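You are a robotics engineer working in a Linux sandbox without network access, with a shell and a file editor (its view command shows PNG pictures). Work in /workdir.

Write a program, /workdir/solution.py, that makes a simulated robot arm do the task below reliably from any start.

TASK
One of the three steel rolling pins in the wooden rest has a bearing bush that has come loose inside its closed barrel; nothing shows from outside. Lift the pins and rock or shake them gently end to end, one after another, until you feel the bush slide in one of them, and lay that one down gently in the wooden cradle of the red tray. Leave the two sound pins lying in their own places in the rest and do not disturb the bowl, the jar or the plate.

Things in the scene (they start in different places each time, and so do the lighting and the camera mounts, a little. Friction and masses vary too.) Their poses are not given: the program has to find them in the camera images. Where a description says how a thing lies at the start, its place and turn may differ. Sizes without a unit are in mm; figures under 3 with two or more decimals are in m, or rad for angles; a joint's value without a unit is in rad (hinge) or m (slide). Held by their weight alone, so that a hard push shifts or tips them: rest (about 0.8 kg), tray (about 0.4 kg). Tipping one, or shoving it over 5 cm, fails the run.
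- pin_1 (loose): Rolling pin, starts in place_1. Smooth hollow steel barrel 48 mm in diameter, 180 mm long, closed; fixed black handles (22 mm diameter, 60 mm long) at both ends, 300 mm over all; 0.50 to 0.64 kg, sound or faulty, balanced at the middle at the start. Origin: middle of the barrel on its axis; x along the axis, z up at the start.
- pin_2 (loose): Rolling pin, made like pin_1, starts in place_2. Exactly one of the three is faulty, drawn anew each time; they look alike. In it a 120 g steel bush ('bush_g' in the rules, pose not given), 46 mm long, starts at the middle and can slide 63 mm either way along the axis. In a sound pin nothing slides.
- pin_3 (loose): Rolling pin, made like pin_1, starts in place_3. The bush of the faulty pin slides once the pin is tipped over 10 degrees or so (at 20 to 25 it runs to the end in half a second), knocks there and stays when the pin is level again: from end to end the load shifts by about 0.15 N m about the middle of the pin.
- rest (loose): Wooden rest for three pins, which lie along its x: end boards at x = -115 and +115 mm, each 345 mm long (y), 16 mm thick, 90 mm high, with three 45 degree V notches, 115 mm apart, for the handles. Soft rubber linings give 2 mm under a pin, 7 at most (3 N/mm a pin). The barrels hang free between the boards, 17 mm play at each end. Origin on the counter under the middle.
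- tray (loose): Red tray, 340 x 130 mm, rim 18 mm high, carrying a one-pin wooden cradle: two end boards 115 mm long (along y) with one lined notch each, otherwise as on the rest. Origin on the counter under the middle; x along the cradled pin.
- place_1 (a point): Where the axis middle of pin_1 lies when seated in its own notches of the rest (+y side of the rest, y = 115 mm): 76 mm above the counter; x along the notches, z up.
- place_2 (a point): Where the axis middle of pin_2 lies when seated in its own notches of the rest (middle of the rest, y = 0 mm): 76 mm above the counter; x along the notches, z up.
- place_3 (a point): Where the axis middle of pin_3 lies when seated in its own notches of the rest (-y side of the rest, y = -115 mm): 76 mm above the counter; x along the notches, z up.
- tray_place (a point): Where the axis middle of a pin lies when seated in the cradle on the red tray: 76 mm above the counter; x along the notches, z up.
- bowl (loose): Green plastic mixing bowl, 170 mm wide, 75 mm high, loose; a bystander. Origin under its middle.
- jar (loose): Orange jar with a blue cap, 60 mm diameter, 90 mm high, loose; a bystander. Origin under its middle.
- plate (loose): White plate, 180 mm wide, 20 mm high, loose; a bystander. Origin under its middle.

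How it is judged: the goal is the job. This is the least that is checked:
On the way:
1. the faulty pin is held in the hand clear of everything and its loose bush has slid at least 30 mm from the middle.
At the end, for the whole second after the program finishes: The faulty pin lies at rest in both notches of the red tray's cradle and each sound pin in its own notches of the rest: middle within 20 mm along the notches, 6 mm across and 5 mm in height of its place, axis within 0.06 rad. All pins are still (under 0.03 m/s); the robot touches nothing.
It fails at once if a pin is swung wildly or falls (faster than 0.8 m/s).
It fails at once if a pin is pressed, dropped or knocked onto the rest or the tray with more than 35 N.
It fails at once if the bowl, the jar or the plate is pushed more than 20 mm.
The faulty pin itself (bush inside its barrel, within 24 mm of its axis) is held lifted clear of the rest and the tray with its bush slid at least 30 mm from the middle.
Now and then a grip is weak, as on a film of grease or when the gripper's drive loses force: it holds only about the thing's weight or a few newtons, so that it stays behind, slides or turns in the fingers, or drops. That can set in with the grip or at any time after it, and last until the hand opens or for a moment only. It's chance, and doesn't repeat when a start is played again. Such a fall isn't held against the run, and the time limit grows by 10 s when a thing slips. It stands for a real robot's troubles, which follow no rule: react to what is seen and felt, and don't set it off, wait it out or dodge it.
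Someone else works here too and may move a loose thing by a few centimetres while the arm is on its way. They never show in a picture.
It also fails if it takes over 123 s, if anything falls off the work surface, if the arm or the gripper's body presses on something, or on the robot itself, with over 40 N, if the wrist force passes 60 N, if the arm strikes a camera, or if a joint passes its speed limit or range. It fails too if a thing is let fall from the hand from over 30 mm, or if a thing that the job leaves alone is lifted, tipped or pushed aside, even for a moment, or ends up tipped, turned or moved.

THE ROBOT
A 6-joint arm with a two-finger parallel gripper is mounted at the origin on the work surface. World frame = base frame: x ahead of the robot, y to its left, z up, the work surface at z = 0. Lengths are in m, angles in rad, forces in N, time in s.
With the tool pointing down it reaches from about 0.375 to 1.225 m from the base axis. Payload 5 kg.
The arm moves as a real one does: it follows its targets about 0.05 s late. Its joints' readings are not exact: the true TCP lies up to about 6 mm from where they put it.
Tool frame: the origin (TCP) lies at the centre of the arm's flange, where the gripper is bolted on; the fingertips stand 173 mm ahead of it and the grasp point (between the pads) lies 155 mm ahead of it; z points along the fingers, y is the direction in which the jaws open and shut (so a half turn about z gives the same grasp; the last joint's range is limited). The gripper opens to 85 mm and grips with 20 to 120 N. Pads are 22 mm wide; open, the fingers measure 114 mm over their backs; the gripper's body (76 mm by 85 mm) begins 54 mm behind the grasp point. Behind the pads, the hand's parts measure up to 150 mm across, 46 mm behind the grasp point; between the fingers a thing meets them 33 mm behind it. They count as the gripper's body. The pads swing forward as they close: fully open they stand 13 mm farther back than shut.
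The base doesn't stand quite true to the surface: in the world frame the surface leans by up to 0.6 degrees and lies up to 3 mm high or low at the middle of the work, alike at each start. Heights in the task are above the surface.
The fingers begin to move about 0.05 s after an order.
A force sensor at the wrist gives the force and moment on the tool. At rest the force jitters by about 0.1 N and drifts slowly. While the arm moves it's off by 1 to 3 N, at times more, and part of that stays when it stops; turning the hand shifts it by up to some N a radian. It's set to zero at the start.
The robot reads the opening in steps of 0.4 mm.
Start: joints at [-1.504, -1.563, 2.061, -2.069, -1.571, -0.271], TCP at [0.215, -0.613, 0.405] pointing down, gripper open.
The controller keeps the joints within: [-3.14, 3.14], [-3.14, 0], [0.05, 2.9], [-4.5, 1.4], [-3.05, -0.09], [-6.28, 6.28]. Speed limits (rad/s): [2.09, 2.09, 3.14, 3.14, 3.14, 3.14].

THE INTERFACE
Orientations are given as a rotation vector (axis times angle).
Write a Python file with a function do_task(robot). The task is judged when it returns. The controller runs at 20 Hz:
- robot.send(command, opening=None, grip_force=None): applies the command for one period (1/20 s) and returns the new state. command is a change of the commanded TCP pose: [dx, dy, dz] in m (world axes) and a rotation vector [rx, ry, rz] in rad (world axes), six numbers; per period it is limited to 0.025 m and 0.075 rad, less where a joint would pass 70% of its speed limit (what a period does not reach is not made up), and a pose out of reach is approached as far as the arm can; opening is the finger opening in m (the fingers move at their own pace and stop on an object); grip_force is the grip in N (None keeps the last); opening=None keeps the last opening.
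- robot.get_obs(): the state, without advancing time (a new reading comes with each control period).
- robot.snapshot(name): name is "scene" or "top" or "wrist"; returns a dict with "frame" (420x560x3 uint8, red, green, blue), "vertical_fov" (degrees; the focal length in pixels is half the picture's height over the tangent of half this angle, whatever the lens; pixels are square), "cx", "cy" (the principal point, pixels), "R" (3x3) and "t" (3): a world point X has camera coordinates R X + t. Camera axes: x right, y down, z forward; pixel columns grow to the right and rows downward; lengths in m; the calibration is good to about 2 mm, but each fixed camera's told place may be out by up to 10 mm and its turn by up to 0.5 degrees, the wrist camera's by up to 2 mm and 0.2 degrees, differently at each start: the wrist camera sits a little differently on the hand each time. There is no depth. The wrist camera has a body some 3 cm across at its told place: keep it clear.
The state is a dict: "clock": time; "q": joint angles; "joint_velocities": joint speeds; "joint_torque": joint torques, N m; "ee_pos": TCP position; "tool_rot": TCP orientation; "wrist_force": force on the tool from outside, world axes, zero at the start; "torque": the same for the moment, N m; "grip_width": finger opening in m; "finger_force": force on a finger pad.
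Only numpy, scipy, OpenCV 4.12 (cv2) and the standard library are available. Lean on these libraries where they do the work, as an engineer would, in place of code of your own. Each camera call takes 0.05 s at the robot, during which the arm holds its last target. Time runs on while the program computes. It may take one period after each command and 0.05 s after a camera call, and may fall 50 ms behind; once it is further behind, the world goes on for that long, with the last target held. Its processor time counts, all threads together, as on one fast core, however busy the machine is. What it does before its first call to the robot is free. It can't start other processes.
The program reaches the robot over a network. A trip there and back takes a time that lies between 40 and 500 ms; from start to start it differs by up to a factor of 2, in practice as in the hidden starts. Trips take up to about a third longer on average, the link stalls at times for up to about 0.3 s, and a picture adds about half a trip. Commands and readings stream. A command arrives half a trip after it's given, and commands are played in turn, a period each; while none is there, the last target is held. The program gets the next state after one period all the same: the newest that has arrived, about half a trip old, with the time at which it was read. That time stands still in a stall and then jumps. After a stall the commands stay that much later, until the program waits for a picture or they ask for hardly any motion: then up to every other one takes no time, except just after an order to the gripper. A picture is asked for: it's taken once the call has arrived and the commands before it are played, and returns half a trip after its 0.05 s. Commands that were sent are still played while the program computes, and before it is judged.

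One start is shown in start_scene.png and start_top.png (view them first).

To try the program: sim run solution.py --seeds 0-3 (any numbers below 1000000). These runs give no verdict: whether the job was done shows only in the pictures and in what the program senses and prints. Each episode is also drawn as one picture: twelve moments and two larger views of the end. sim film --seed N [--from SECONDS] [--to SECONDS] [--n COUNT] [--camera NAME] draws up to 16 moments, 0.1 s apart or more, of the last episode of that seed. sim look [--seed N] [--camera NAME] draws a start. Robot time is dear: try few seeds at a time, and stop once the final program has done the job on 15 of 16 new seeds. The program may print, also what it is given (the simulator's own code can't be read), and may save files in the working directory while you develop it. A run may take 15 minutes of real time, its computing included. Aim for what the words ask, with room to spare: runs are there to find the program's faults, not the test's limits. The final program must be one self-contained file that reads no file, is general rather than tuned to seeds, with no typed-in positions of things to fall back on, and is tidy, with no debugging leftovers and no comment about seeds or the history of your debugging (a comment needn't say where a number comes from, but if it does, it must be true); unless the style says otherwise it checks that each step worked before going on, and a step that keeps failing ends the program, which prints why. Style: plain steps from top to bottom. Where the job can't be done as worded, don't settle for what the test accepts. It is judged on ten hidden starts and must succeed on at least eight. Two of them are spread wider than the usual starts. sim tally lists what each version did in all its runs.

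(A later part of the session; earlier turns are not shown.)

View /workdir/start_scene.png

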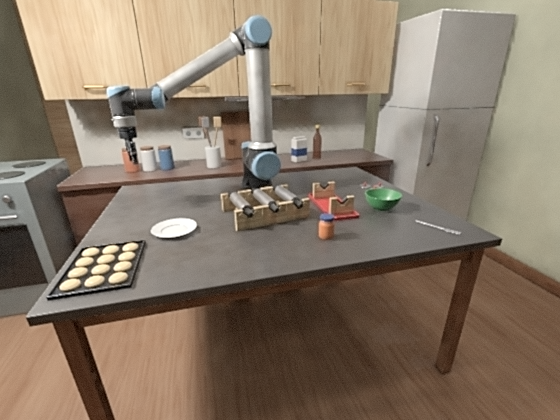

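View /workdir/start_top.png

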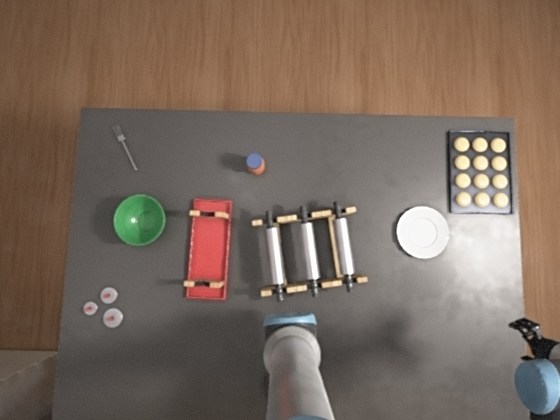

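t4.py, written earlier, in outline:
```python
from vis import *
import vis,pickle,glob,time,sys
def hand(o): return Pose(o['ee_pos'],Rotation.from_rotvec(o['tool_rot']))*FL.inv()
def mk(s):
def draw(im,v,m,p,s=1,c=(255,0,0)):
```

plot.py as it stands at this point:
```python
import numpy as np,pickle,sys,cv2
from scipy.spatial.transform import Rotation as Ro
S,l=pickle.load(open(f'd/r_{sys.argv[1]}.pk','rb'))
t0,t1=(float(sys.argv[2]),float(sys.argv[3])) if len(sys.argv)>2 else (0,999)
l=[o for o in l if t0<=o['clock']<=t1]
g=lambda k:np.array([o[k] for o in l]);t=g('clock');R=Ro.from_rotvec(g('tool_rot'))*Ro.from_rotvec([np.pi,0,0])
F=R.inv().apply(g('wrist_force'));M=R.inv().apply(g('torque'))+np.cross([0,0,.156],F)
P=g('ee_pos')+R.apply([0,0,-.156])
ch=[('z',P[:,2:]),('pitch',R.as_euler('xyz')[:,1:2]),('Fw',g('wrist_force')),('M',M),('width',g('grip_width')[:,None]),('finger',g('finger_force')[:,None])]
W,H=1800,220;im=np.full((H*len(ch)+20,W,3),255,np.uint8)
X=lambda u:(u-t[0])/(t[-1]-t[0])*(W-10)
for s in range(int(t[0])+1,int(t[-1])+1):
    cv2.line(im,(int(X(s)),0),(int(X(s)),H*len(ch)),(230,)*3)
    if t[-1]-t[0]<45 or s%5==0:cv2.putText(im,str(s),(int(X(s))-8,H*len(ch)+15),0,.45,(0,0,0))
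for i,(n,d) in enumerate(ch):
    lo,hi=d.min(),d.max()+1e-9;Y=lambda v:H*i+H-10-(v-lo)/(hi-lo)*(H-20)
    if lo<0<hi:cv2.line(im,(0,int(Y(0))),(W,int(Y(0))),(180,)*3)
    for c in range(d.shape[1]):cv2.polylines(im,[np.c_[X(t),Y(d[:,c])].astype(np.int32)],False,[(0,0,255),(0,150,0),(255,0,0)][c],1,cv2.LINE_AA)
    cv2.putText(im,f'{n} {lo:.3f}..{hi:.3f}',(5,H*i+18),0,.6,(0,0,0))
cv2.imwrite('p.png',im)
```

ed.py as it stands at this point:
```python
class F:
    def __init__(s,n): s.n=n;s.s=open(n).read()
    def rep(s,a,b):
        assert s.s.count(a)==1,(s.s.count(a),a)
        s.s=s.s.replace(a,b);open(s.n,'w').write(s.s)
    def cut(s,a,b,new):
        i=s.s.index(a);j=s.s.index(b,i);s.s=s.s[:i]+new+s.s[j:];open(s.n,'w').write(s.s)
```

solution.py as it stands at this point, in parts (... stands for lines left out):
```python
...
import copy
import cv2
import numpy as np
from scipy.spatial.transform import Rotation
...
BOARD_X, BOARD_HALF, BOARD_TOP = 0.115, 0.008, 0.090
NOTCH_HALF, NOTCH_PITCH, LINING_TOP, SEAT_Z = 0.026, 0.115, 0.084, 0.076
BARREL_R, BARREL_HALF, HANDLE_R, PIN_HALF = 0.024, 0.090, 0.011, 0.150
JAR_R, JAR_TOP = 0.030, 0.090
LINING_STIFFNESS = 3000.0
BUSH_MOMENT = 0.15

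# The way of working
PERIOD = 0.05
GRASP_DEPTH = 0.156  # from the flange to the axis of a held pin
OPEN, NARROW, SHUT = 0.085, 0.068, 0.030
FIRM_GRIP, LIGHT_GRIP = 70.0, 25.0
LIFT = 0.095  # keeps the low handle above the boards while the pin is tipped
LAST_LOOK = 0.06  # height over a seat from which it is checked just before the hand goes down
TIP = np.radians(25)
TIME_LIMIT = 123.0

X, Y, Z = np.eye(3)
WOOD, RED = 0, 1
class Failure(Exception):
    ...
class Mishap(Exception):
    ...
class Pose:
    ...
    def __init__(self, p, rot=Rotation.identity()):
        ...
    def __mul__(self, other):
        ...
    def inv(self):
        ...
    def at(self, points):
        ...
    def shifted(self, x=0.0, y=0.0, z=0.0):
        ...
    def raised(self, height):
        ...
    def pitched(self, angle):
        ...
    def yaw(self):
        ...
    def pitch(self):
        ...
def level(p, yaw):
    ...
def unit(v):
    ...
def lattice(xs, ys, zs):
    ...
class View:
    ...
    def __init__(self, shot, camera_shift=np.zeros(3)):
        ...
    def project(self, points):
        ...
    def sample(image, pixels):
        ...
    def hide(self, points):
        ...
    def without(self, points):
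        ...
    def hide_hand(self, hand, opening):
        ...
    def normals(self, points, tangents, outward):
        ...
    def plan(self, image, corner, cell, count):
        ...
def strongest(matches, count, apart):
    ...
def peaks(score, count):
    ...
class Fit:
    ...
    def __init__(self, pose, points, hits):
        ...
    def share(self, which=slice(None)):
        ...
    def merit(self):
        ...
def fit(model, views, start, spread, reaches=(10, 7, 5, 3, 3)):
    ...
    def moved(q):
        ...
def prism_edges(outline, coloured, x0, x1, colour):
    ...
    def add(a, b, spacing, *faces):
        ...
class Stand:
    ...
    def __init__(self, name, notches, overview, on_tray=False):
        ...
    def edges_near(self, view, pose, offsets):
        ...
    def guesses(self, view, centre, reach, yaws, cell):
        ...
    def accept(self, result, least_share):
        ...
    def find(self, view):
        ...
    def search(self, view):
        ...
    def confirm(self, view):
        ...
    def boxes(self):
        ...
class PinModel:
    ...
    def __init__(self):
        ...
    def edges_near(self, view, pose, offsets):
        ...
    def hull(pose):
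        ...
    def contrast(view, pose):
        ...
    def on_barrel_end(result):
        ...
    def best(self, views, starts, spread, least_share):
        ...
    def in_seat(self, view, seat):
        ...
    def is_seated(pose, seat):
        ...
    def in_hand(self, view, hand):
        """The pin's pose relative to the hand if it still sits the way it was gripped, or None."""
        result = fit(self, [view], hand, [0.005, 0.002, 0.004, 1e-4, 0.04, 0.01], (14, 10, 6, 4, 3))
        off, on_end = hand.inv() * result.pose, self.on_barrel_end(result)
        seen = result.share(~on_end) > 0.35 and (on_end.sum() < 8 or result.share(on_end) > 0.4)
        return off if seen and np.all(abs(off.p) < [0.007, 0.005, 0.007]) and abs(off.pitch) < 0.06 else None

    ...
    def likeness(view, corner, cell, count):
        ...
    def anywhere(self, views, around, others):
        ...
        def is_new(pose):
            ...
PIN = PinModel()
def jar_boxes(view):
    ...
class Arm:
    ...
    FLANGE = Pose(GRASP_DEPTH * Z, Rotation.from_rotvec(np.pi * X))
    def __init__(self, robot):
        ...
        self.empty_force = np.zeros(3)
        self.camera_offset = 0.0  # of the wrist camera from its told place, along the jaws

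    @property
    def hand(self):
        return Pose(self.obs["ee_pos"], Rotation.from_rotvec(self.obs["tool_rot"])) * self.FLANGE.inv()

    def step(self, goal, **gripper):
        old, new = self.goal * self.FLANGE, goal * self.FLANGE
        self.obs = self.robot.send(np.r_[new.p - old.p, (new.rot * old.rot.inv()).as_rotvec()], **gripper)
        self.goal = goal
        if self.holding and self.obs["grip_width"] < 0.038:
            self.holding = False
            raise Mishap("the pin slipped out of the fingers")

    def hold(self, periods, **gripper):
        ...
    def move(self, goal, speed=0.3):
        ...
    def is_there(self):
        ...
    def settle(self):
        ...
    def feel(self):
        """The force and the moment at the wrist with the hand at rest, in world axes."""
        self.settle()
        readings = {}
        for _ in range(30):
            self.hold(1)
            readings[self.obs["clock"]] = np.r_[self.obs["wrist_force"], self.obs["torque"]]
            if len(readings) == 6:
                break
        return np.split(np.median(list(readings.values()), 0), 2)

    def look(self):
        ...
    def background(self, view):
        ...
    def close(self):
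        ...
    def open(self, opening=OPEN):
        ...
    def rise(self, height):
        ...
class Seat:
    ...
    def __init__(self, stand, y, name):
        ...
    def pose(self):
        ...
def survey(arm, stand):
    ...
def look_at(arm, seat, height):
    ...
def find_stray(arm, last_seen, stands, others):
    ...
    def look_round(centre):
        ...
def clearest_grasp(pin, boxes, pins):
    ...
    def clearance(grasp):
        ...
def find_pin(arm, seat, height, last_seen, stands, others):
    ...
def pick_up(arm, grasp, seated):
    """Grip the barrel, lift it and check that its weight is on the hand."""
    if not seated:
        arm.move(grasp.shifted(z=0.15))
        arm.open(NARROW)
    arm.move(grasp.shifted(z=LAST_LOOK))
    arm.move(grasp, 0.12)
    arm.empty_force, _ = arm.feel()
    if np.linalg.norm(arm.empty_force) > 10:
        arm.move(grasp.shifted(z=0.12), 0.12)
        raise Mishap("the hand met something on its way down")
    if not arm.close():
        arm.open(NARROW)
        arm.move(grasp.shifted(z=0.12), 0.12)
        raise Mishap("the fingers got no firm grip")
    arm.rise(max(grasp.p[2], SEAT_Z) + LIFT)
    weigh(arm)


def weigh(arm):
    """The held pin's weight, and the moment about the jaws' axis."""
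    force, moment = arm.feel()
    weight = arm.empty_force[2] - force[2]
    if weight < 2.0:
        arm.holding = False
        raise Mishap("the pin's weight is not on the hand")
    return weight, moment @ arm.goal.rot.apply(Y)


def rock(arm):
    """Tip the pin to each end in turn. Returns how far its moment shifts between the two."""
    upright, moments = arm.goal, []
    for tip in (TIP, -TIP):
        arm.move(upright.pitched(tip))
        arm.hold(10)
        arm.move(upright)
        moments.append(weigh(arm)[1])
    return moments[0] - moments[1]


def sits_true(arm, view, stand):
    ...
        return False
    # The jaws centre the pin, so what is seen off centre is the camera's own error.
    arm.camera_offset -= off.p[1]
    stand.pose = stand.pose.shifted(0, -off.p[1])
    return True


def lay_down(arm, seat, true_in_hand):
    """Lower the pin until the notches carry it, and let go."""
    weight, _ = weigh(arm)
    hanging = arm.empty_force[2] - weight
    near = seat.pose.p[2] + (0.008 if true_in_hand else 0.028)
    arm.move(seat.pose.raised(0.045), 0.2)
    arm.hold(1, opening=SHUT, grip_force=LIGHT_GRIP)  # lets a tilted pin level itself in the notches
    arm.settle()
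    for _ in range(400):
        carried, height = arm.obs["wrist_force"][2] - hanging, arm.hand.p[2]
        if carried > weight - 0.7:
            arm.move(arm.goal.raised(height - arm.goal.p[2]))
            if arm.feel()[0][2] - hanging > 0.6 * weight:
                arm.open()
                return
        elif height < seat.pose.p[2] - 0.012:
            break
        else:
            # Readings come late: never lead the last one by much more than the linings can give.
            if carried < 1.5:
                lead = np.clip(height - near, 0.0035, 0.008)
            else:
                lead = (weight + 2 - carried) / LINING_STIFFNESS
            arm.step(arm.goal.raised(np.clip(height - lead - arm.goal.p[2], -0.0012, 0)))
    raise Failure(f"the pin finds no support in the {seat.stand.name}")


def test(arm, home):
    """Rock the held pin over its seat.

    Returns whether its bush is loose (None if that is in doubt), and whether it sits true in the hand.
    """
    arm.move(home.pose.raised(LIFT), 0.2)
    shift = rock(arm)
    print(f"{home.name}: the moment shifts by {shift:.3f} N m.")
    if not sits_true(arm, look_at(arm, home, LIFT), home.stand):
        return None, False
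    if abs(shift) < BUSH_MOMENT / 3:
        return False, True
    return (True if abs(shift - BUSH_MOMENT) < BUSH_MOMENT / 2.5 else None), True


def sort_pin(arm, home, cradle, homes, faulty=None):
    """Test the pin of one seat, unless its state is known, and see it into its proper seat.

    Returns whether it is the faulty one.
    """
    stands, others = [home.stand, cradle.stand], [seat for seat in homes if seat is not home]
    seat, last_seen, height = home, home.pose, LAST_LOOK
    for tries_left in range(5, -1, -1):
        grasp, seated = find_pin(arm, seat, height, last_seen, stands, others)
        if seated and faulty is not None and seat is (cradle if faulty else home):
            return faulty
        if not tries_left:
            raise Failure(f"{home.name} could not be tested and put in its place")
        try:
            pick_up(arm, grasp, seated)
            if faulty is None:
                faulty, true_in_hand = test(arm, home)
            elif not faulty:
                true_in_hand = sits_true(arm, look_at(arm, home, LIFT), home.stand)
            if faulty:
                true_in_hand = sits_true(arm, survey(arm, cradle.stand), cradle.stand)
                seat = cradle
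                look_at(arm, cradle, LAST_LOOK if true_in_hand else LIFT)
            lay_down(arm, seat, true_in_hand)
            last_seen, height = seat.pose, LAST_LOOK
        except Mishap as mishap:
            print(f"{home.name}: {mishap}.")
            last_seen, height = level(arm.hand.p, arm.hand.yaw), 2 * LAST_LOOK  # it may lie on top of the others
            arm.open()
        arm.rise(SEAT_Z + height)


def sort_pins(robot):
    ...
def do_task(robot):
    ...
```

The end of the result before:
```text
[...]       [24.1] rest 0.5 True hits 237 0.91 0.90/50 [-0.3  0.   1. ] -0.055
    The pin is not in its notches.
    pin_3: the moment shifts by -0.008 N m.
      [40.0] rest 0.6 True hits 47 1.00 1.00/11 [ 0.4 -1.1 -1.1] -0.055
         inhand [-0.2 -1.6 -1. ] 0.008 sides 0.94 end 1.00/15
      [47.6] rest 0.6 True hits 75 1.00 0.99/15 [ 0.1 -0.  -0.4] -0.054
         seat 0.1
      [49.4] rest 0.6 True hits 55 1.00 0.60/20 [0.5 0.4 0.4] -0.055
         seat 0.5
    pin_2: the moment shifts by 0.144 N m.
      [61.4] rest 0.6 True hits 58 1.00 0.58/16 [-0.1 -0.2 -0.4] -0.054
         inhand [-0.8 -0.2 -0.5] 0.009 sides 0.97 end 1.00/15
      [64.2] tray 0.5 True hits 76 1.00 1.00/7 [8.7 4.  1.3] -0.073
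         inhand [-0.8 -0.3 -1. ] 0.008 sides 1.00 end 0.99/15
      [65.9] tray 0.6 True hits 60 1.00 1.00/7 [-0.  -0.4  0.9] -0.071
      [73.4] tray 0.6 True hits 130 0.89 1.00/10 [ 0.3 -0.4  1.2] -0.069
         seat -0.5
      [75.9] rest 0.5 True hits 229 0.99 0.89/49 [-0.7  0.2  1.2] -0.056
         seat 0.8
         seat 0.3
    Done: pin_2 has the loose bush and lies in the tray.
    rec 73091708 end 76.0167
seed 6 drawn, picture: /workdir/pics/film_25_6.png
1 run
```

```bash
cd /workdir; cat > t9.py <<'E'
from t4 import *
ims=[];allr=[]
for f in sorted(glob.glob('d/r_*')):
  S,l=pickle.load(open(f,'rb'))
  for s in S[1:]:
    if not .04<s['obs']['grip_width']<.06:continue
    v=mk(s);h=hand(s['obs'])
    fs=[fit(PIN,[v],h.shifted(x,0,z).pitched(p),[0.005, 0.002, 0.004, 1e-4, 0.04, 0.01], (14, 10, 6, 4, 3)) for x,z in((0,0),(0,-.006),(-.004,-.012),(.004,-.012),(-.006,-.006),(.006,-.006)) for p in(0,-.1,.1)]
    r=max(fs,key=lambda f:f.merit);o=h.inv()*r.pose;e=PIN.on_barrel_end(r)
    print(f[4:-3],np.round(o.p*1000,1),round(o.pitch,3),round(float(r.share(~e)),2),round(float(r.share(e)),2),round(float(fs[0].share()),2))
    if 'slide' in f:
        im=v.rgb[...,::-1].astype(np.uint8).copy();draw(im,v,PIN,r.pose);draw(im,v,PIN,h,c=(0,255,0));ims.append(im)
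tile(ims,3)
E
OMP_NUM_THREADS=1 python3 t9.py; python3 plot.py slide 7 27
```

View /workdir/m.png

View /workdir/p.png

```text
72774324 [-0.2 -0.5  0.5] 0.007 0.98 0.99 0.99
72774324 [  0.6  -0.1 -15.4] 0.014 0.81 1.0 0.92
72774324 [ 0.1 -0.8 -2.7] -0.002 0.82 0.99 0.88
72774324 [ 0.6 -0.9 -4. ] -0.031 1.0 0.99 1.0
72774324 [-0.  -0.9 -2.9] 0.0 1.0 1.0 1.0
72774324 [ 0.4 -1.1 -3.9] -0.015 0.83 0.98 0.89
72774324 [-0.1 -0.8 -2. ] 0.005 1.0 1.0 1.0
73091708 [ 0.9 -2.  -2.5] -0.032 0.97 1.0 0.97
73091708 [-0.3 -2.1 -0.8] -0.0 0.98 1.0 0.98
73091708 [-1.  -1.9  1.4] 0.043 1.0 1.0 1.0
73091708 [-0.3 -2.1 -1.3] -0.002 1.0 1.0 1.0
73270800 [  0.7  -0.9 -15.1] 0.024 0.86 1.0 0.94
73270800 [ 0.8 -1.2 -7.5] -0.002 0.91 0.96 0.98
73270800 [ 0.9 -1.3 -8.4] -0.011 0.91 0.98 0.98
73270800 [ 1.1 -1.2 -8.6] -0.017 0.91 1.0 1.0
73270800 [ 1.  -1.3 -8.2] -0.012 0.91 1.0 0.99
77641042 [  2.4  -1.1 -12. ] 0.132 1.0 0.96 0.6
77641042 [  2.4  -1.3 -12.3] 0.139 1.0 0.98 0.56
77641042 [  2.3  -1.3 -12.3] 0.135 0.89 1.0 0.82
78059346 [  0.1   0.  -12.8] 0.055 0.87 1.0 0.99
78059346 [  0.8  -0.3 -16.5] 0.017 0.81 1.0 0.88
78059346 [  0.6  -0.6 -15. ] 0.008 0.84 1.0 0.99
78059346 [  0.5  -0.5 -14.9] 0.01 0.88 1.0 1.0
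78059346 [  0.5  -0.5 -14.8] 0.01 0.9 1.0 1.0
79471412 [  0.7  -0.6 -16.7] 0.018 0.85 1.0 0.96
79471412 [-0.8 -1.2  2.2] 0.053 0.86 0.93 0.88
79471412 [ 0.1 -1.6 -1.8] -0.002 0.92 1.0 0.95
79471412 [ 0.8 -1.6 -2.8] -0.038 0.97 1.0 0.98
79471412 [  0.8  -1.1 -14.7] 0.005 0.84 1.0 0.99
80858983 [  0.7  -1.3 -11. ] 0.017 0.84 0.81 0.87
80858983 [ 0.  -1.9 -0.2] 0.005 0.9 0.76 0.83
80858983 [  0.1  -1.3 -14.9] 0.067 0.88 0.94 0.92
80858983 [  0.8  -1.3 -17.8] 0.014 0.98 1.0 0.98
80858983 [  0.7  -1.2 -17.5] 0.012 0.97 1.0 0.98
81082524 [  0.7  -1.1 -20.7] 0.038 0.79 0.97 0.98
81082524 [  1.1  -1.1 -19. ] 0.022 0.72 1.0 0.92
81082524 [  0.8  -1.7 -15.6] 0.009 0.81 1.0 0.96
81082524 [  0.5  -1.6 -14. ] 0.023 0.87 0.96 0.99
81082524 [  0.8  -1.7 -15.4] 0.01 0.9 1.0 1.0
83771368 [ 0.2 -0.1  0.2] 0.008 0.94 0.89 0.92
83771368 [-0.  -0.1  0.6] 0.028 0.81 0.93 0.86
83771368 [-0.5 -0.   2.5] 0.05 0.95 0.89 0.92
83771368 [-0.5 -0.   0.2] 0.032 0.98 0.93 0.95
83771368 [ 0.7 -0.3 -3.3] -0.032 0.96 0.93 0.93
83771368 [ 0.4 -0.4 -3. ] -0.012 0.97 0.92 0.94
early [  0.4  -0.6 -12.8] 0.018 0.84 1.0 0.93
hover [ 0.9 -2.  -2.5] -0.032 0.97 1.0 0.97
hover [-0.3 -2.1 -0.8] -0.0 0.98 1.0 0.98
hover [-1.  -1.9  1.4] 0.043 1.0 1.0 1.0
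hover [-0.3 -2.1 -1.3] -0.002 1.0 1.0 1.0
slide [  2.4  -1.1 -12. ] 0.132 1.0 0.96 0.6
slide [  2.4  -1.3 -12.3] 0.139 1.0 0.98 0.56
slide [  2.3  -1.3 -12.3] 0.135 0.89 1.0 0.82
stay [  0.7  -0.6 -12.8] 0.018 0.83 1.0 0.97
stay [  1.   -0.9 -14.2] 0.001 0.85 0.99 1.0
stay [  0.9  -0.9 -14. ] 0.006 0.85 1.0 0.98
tilt [ 0.5 -1.4 -1.2] -0.009 0.98 0.97 0.97
tilt [  0.2  -1.  -10.5] 0.065 0.88 1.0 1.0
tilt [  0.2  -1.  -10.4] 0.063 0.88 1.0 0.99
transit [  0.7  -1.  -16. ] 0.012 0.9 0.99 0.93
transit2 [  0.7  -0.9 -15.1] 0.024 0.86 1.0 0.94
transit2 [ 0.8 -1.2 -7.5] -0.002 0.91 0.96 0.98
transit2 [ 0.9 -1.3 -8.4] -0.011 0.91 0.98 0.98
transit2 [ 1.1 -1.2 -8.6] -0.017 0.91 1.0 1.0
transit2 [ 1.  -1.3 -8.2] -0.012 0.91 1.0 0.99
tray [  0.9  -0.7 -16. ] 0.009 0.9 1.0 0.98
tray [ 0.8 -1.4 -3.8] -0.031 1.0 1.0 1.0
tray [ 1.4 -1.6 -3. ] -0.04 1.0 0.99 0.99
tray [  2.5  -1.2 -17.1] -0.047 0.87 0.99 0.97
```

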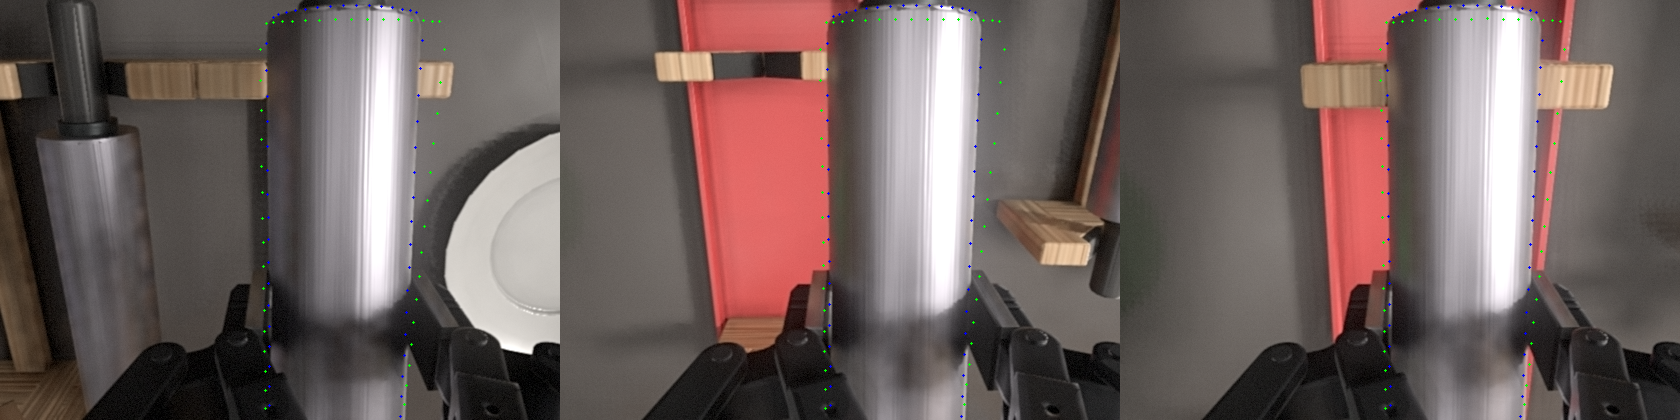

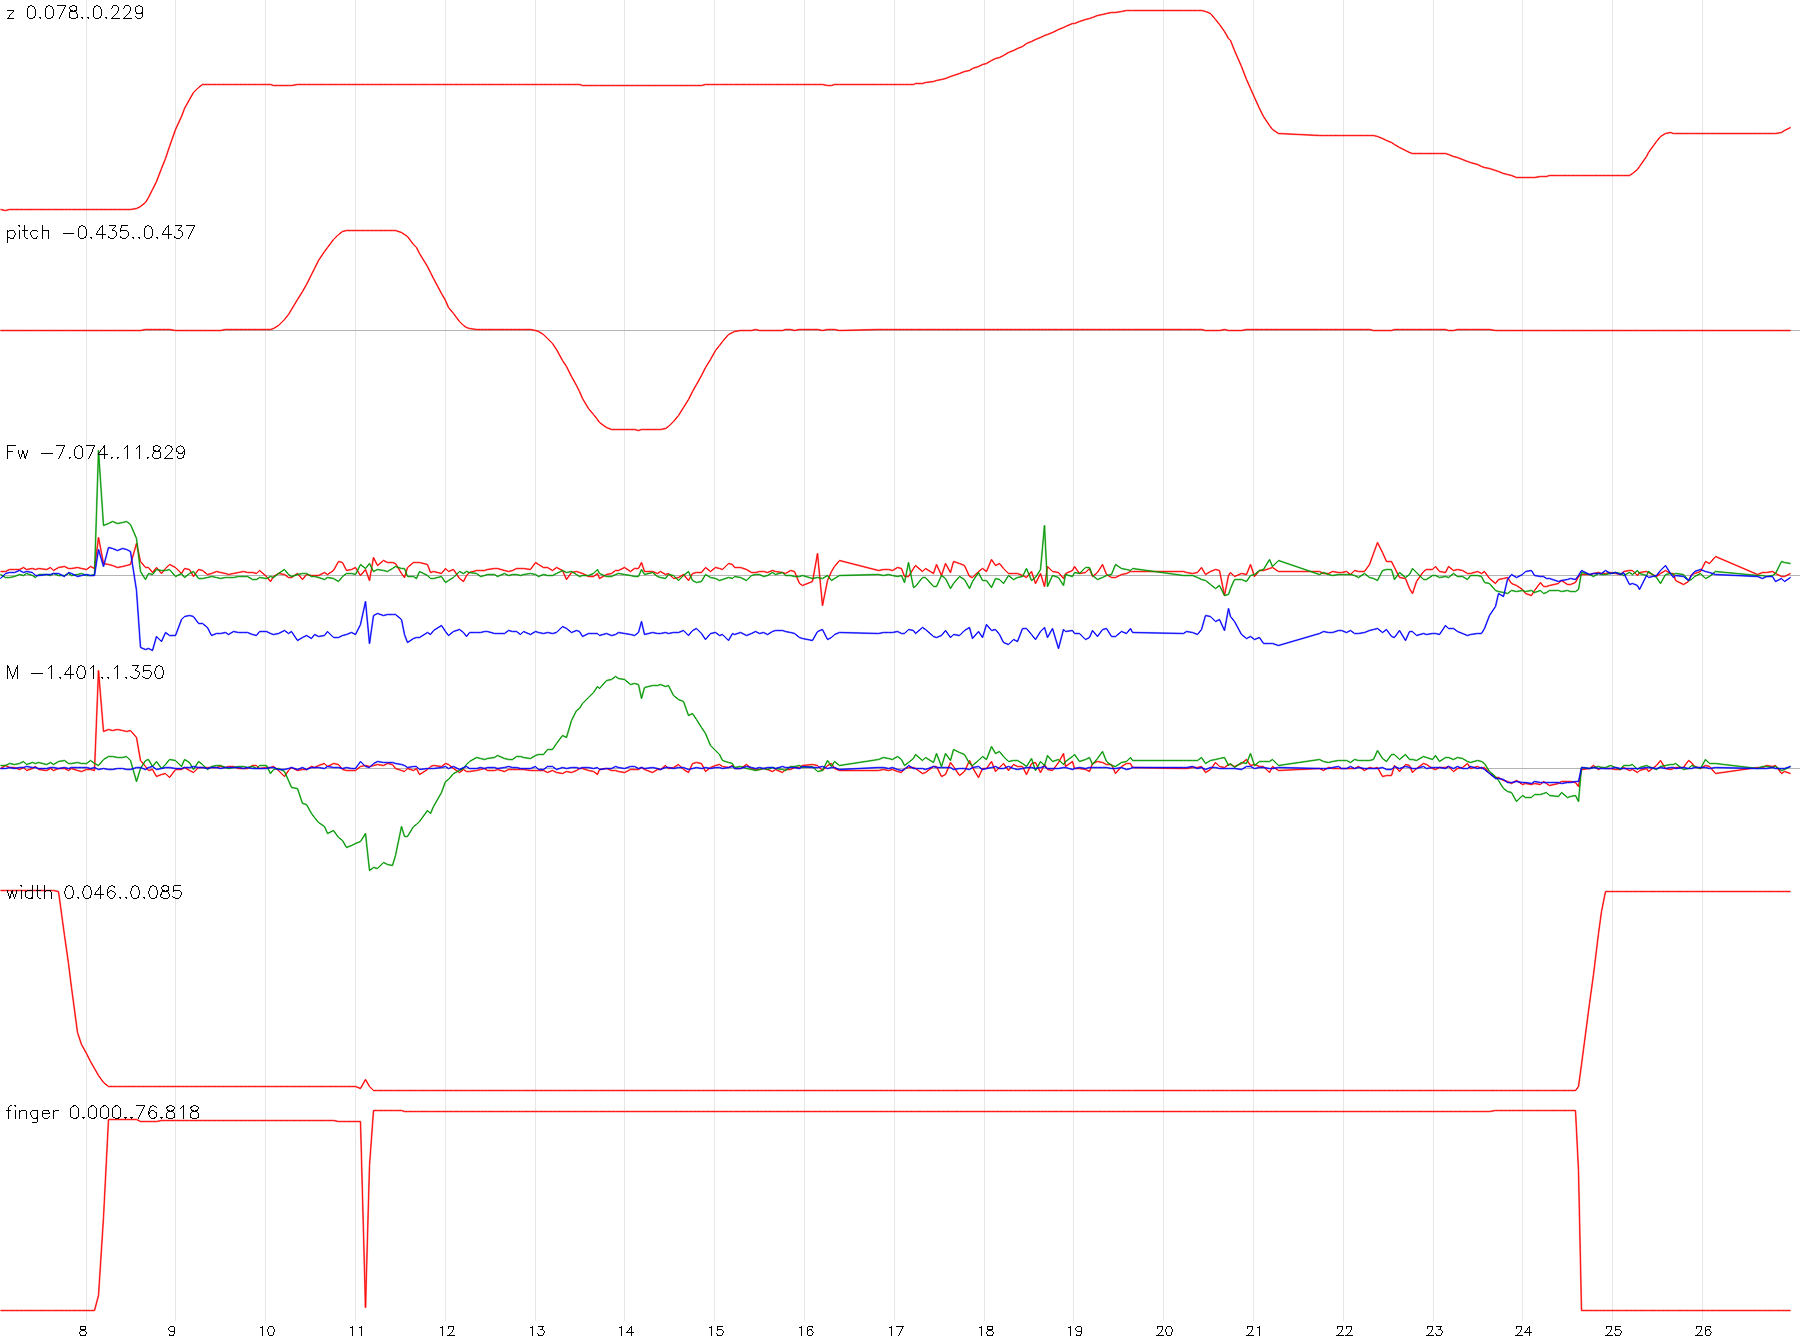

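```bash
cd /workdir; python3 - <<'E'
import numpy as np,pickle,glob
from scipy.spatial.transform import Rotation as Ro
for f in sorted(glob.glob('d/r_[0-9]*')):
    S,l=pickle.load(open(f,'rb'));g=lambda k:np.array([o[k] for o in l])
    R=Ro.from_rotvec(g('tool_rot'))*Ro.from_rotvec([np.pi,0,0]);F=R.inv().apply(g('wrist_force'));M=R.inv().apply(g('torque'))
    m=(g('ee_pos')[:,2]<.245)&(abs(g('joint_velocities')).max(1)<.02)&(abs(R.as_euler('xyz')[:,:2]).max(1)<.01)
    A=np.c_[F[m],np.ones(m.sum())]
    print(f,m.sum(),np.linalg.lstsq(A,M[m,0],rcond=None)[0].round(3),np.linalg.lstsq(A,M[m,1],rcond=None)[0].round(3),F[m].std(0).round(1))
E
python3 - <<'E'
from ed import F
v=F('vis.py');a=F('act.py')
v.rep("FIRM_GRIP, LIGHT_GRIP = 70.0, 25.0","GRIP = 70.0")
v.rep("OPEN, NARROW","WRIST_LEVER = 0.285  # from the point the wrist moment is read about to the axis of a held pin\nOPEN, NARROW")
v.rep("seen = result.share(~on_end) > 0.35 and (on_end.sum() < 8 or result.share(on_end) > 0.4)","seen = result.share(~on_end) > 0.65 and (on_end.sum() < 8 or result.share(on_end) > 0.55)")
a.s=a.s.replace("FIRM_GRIP","GRIP")
a.rep('''        """The force and the moment at the wrist with the hand at rest, in world axes."""''','''        """The load at the wrist with the hand at rest."""''')
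a.rep('''np.r_[self.obs["wrist_force"], self.obs["torque"]]
            if len''','''self.load
            if len''')
a.rep("return np.split(np.median(list(readings.values()), 0), 2)","return np.median(list(readings.values()), 0)")
a.rep('''    def step(self''','''    @property
    def load(self):
        """The force and the moment at the wrist as six numbers, in world axes."""
        return np.r_[self.obs["wrist_force"], self.obs["torque"]]

    def step(self''')
a.rep("arm.empty_force, _ = arm.feel()","arm.empty_force = arm.feel()[:3]")
a.cut("def weigh","def rock",'''def weigh(arm):
    """The held pin's weight, and the load at the wrist."""
    load = arm.feel()
    weight = arm.empty_force[2] - load[2]
    if weight < 2.0:
        arm.holding = False
        raise Mishap("the pin's weight is not on the hand")
    return weight, load


''')
a.rep("moments.append(weigh(arm)[1])","moments.append(weigh(arm)[1][3:] @ upright.rot.apply(Y))")
a.cut("def lay_down","def sort_pin(",'''def lay_down(arm, seat, true_in_hand):
    """Lower each end of the pin until its notch carries it, and let go."""
    place, handles = seat.pose, np.outer([BOARD_X, -BOARD_X], X)
    weight, hanging = weigh(arm)

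    def support(load):
        """The upward forces on the far and the near handle."""
        force, moment = place.rot.inv().apply((load - hanging).reshape(2, 3))
        return force[2] / 2 + np.array([-1, 1]) * (moment[1] + WRIST_LEVER * force[0]) / (2 * BOARD_X)

    def with_handles_at(heights):
        tilt = np.arcsin((heights[1] - heights[0]) / (2 * BOARD_X))
        return place.raised(heights.mean() - place.p[2]).pitched(tilt)

    arm.move(place.raised(0.045 if true_in_hand else 0.06), 0.2)
    arm.settle()
    for _ in range(500):
        carried = support(arm.load)
        seen, aim = arm.hand.at(handles)[:, 2], arm.goal.at(handles)[:, 2]
        if carried.sum() > weight - 0.7 and carried.min() > weight / 4:
            arm.move(with_handles_at(seen))
            carried = support(arm.feel())
            if carried.sum() > 0.6 * weight and carried.min() > weight / 8:
                arm.open()
                return
        elif seen.mean() < place.p[2] - 0.012 or abs(seen[0] - seen[1]) > 0.1:
            break
        else:
            # Readings come late: never lead the last one by more than the linings can give.
            free_lead = np.clip(seen - place.p[2] - 0.008, 0.0035, 0.006)
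            lead = np.where(carried < 1.0, free_lead, (weight + 2 - 2 * carried) / LINING_STIFFNESS)
            arm.step(with_handles_at(aim + np.clip(seen - lead - aim, -0.001, 0)))
    raise Failure(f"the pin finds no support in the {seat.stand.name}")


def test(arm, home, repeated):
    """Rock the held pin over its seat.

    Returns whether its bush is loose (None if that is in doubt), and whether it sits true in the hand.
    """
    arm.move(home.pose.raised(LIFT), 0.2)
    shift = rock(arm)
    print(f"{home.name}: the moment shifts by {shift:.3f} N m.")
    true_in_hand = sits_true(arm, look_at(arm, home, LIFT), home.stand)
    if abs(shift - BUSH_MOMENT) < BUSH_MOMENT / 2.5:
        return True, true_in_hand
    # A pin that has turned in the fingers may not have been tipped far enough: once is no proof.
    sound = abs(shift) < BUSH_MOMENT / 3 and (true_in_hand or repeated)
    return (False if sound else None), true_in_hand


''')
a.cut("            if faulty is None:\n                faulty, true","                true_in_hand = sits_true(arm, survey",'''            true_in_hand = True
            if faulty is None:
                faulty, true_in_hand = test(arm, home, tested)
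                tested = True
            elif not faulty:
                true_in_hand = sits_true(arm, look_at(arm, home, LIFT), home.stand)
            if faulty and true_in_hand:  # one that has shifted goes back first, to be gripped anew
''')
a.rep("seat, last_seen, height = home, home.pose, LAST_LOOK","seat, last_seen, height, tested = home, home.pose, LAST_LOOK, False")
E
cat vis.py act.py > solution.py
for m in slide; do (cat solution.py rec.py; sed "s/@@/$m/" inj.py) > x_$m.py; done
sim run x_slide.py --seeds 4;  cp d/r_77641042.pk d/r_slide.pk; python3 plot.py slide 14 46
```

View /workdir/p.png

```text
d/r_72774324.pk 184 [ 0.003  0.262  0.002 -0.01 ] [-0.26   0.01   0.01   0.163] [0.8 1.2 2.7]
d/r_73091708.pk 129 [-0.003  0.273  0.006 -0.047] [-0.286  0.009  0.    -0.142] [1.1 2.1 2.6]
d/r_73270800.pk 68 [ 0.007  0.285  0.004 -0.027] [-0.24  -0.004  0.017 -0.01 ] [0.8 2.3 2.5]
d/r_77641042.pk 29 [ 0.028  0.263  0.01  -0.04 ] [-0.189 -0.004  0.031  0.089] [0.3 2.9 1. ]
d/r_78059346.pk 158 [0.015 0.26  0.008 0.025] [-0.259  0.001  0.007 -0.071] [0.8 1.2 2.2]
d/r_79471412.pk 164 [ 0.014  0.278 -0.001  0.02 ] [-0.262 -0.01   0.009 -0.039] [0.8 1.6 2.1]
d/r_80858983.pk 209 [-0.004  0.273 -0.006  0.074] [-0.261 -0.003  0.012 -0.004] [0.8 1.4 2.4]
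d/r_81082524.pk 131 [-0.004  0.27   0.003  0.022] [-0.25  -0.005  0.02  -0.137] [0.8 1.5 1.8]
d/r_83771368.pk 133 [-0.026  0.183  0.007 -0.078] [-0.213  0.078  0.016  0.027] [0.8 0.5 2. ]
seed 4: ran (43.69 s, 0.83 s of it while the program computed)
  peaks (forces smoothed over 0.04 s; joint_speed as a share of its limit): {'wrist_N': 10.34, 'joint_speed': 0.36}
  printed:
      [0.4] rest 0.25 True hits 282 0.93 0.93/60 [ 0.6148 -0.1916 -0.    ] -0.174
      [0.5] tray 0.25 True hits 264 0.97 1.00/20 [ 0.5584  0.1729 -0.    ] -0.14
      [3.4] rest 0.5 True hits 178 0.96 0.89/50 [ 7.  -7.3  2. ] -0.171
      [5.4] rest 0.6 True hits 68 0.90 1.00/15 [0.7 0.2 0.2] -0.173
         seat 0.3
    INJECT 10.7417
    pin_3: the moment shifts by 0.147 N m.
      [16.7] rest 0.6 True hits 33 1.00 0.92/11 [-0.4 -0.8 -0.7] -0.168
         inhand [  2.5  -0.7 -10.8] 0.064 sides 0.99 end 0.96/10
    The pin has shifted in the fingers.
      [23.8] rest 0.6 True hits 71 0.92 1.00/15 [0.2 0.2 0.5] -0.172
         seat 3.4
      [31.4] tray 0.5 True hits 72 1.00 1.00/6 [ 9.  -4.  -1.3] -0.132
         inhand [-0.1 -1.3 -2.3] 0.008 sides 1.00 end 1.00/15
      [32.9] tray 0.6 True hits 58 1.00 0.88/7 [-0.1 -0.2  1.2] -0.132
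      [39.7] tray 0.6 True hits 128 0.97 1.00/10 [ 0.2 -0.7  0.6] -0.129
         seat 0.2
      [42.2] rest 0.5 True hits 196 0.97 0.90/49 [-0.5  0.2  0.3] -0.169
         seat 0.6
         seat 0.4
    Done: pin_3 has the loose bush and lies in the tray.
    rec 77641042 end 42.2917
seed 4 drawn, picture: /workdir/pics/film_26_4.png
1 run
```

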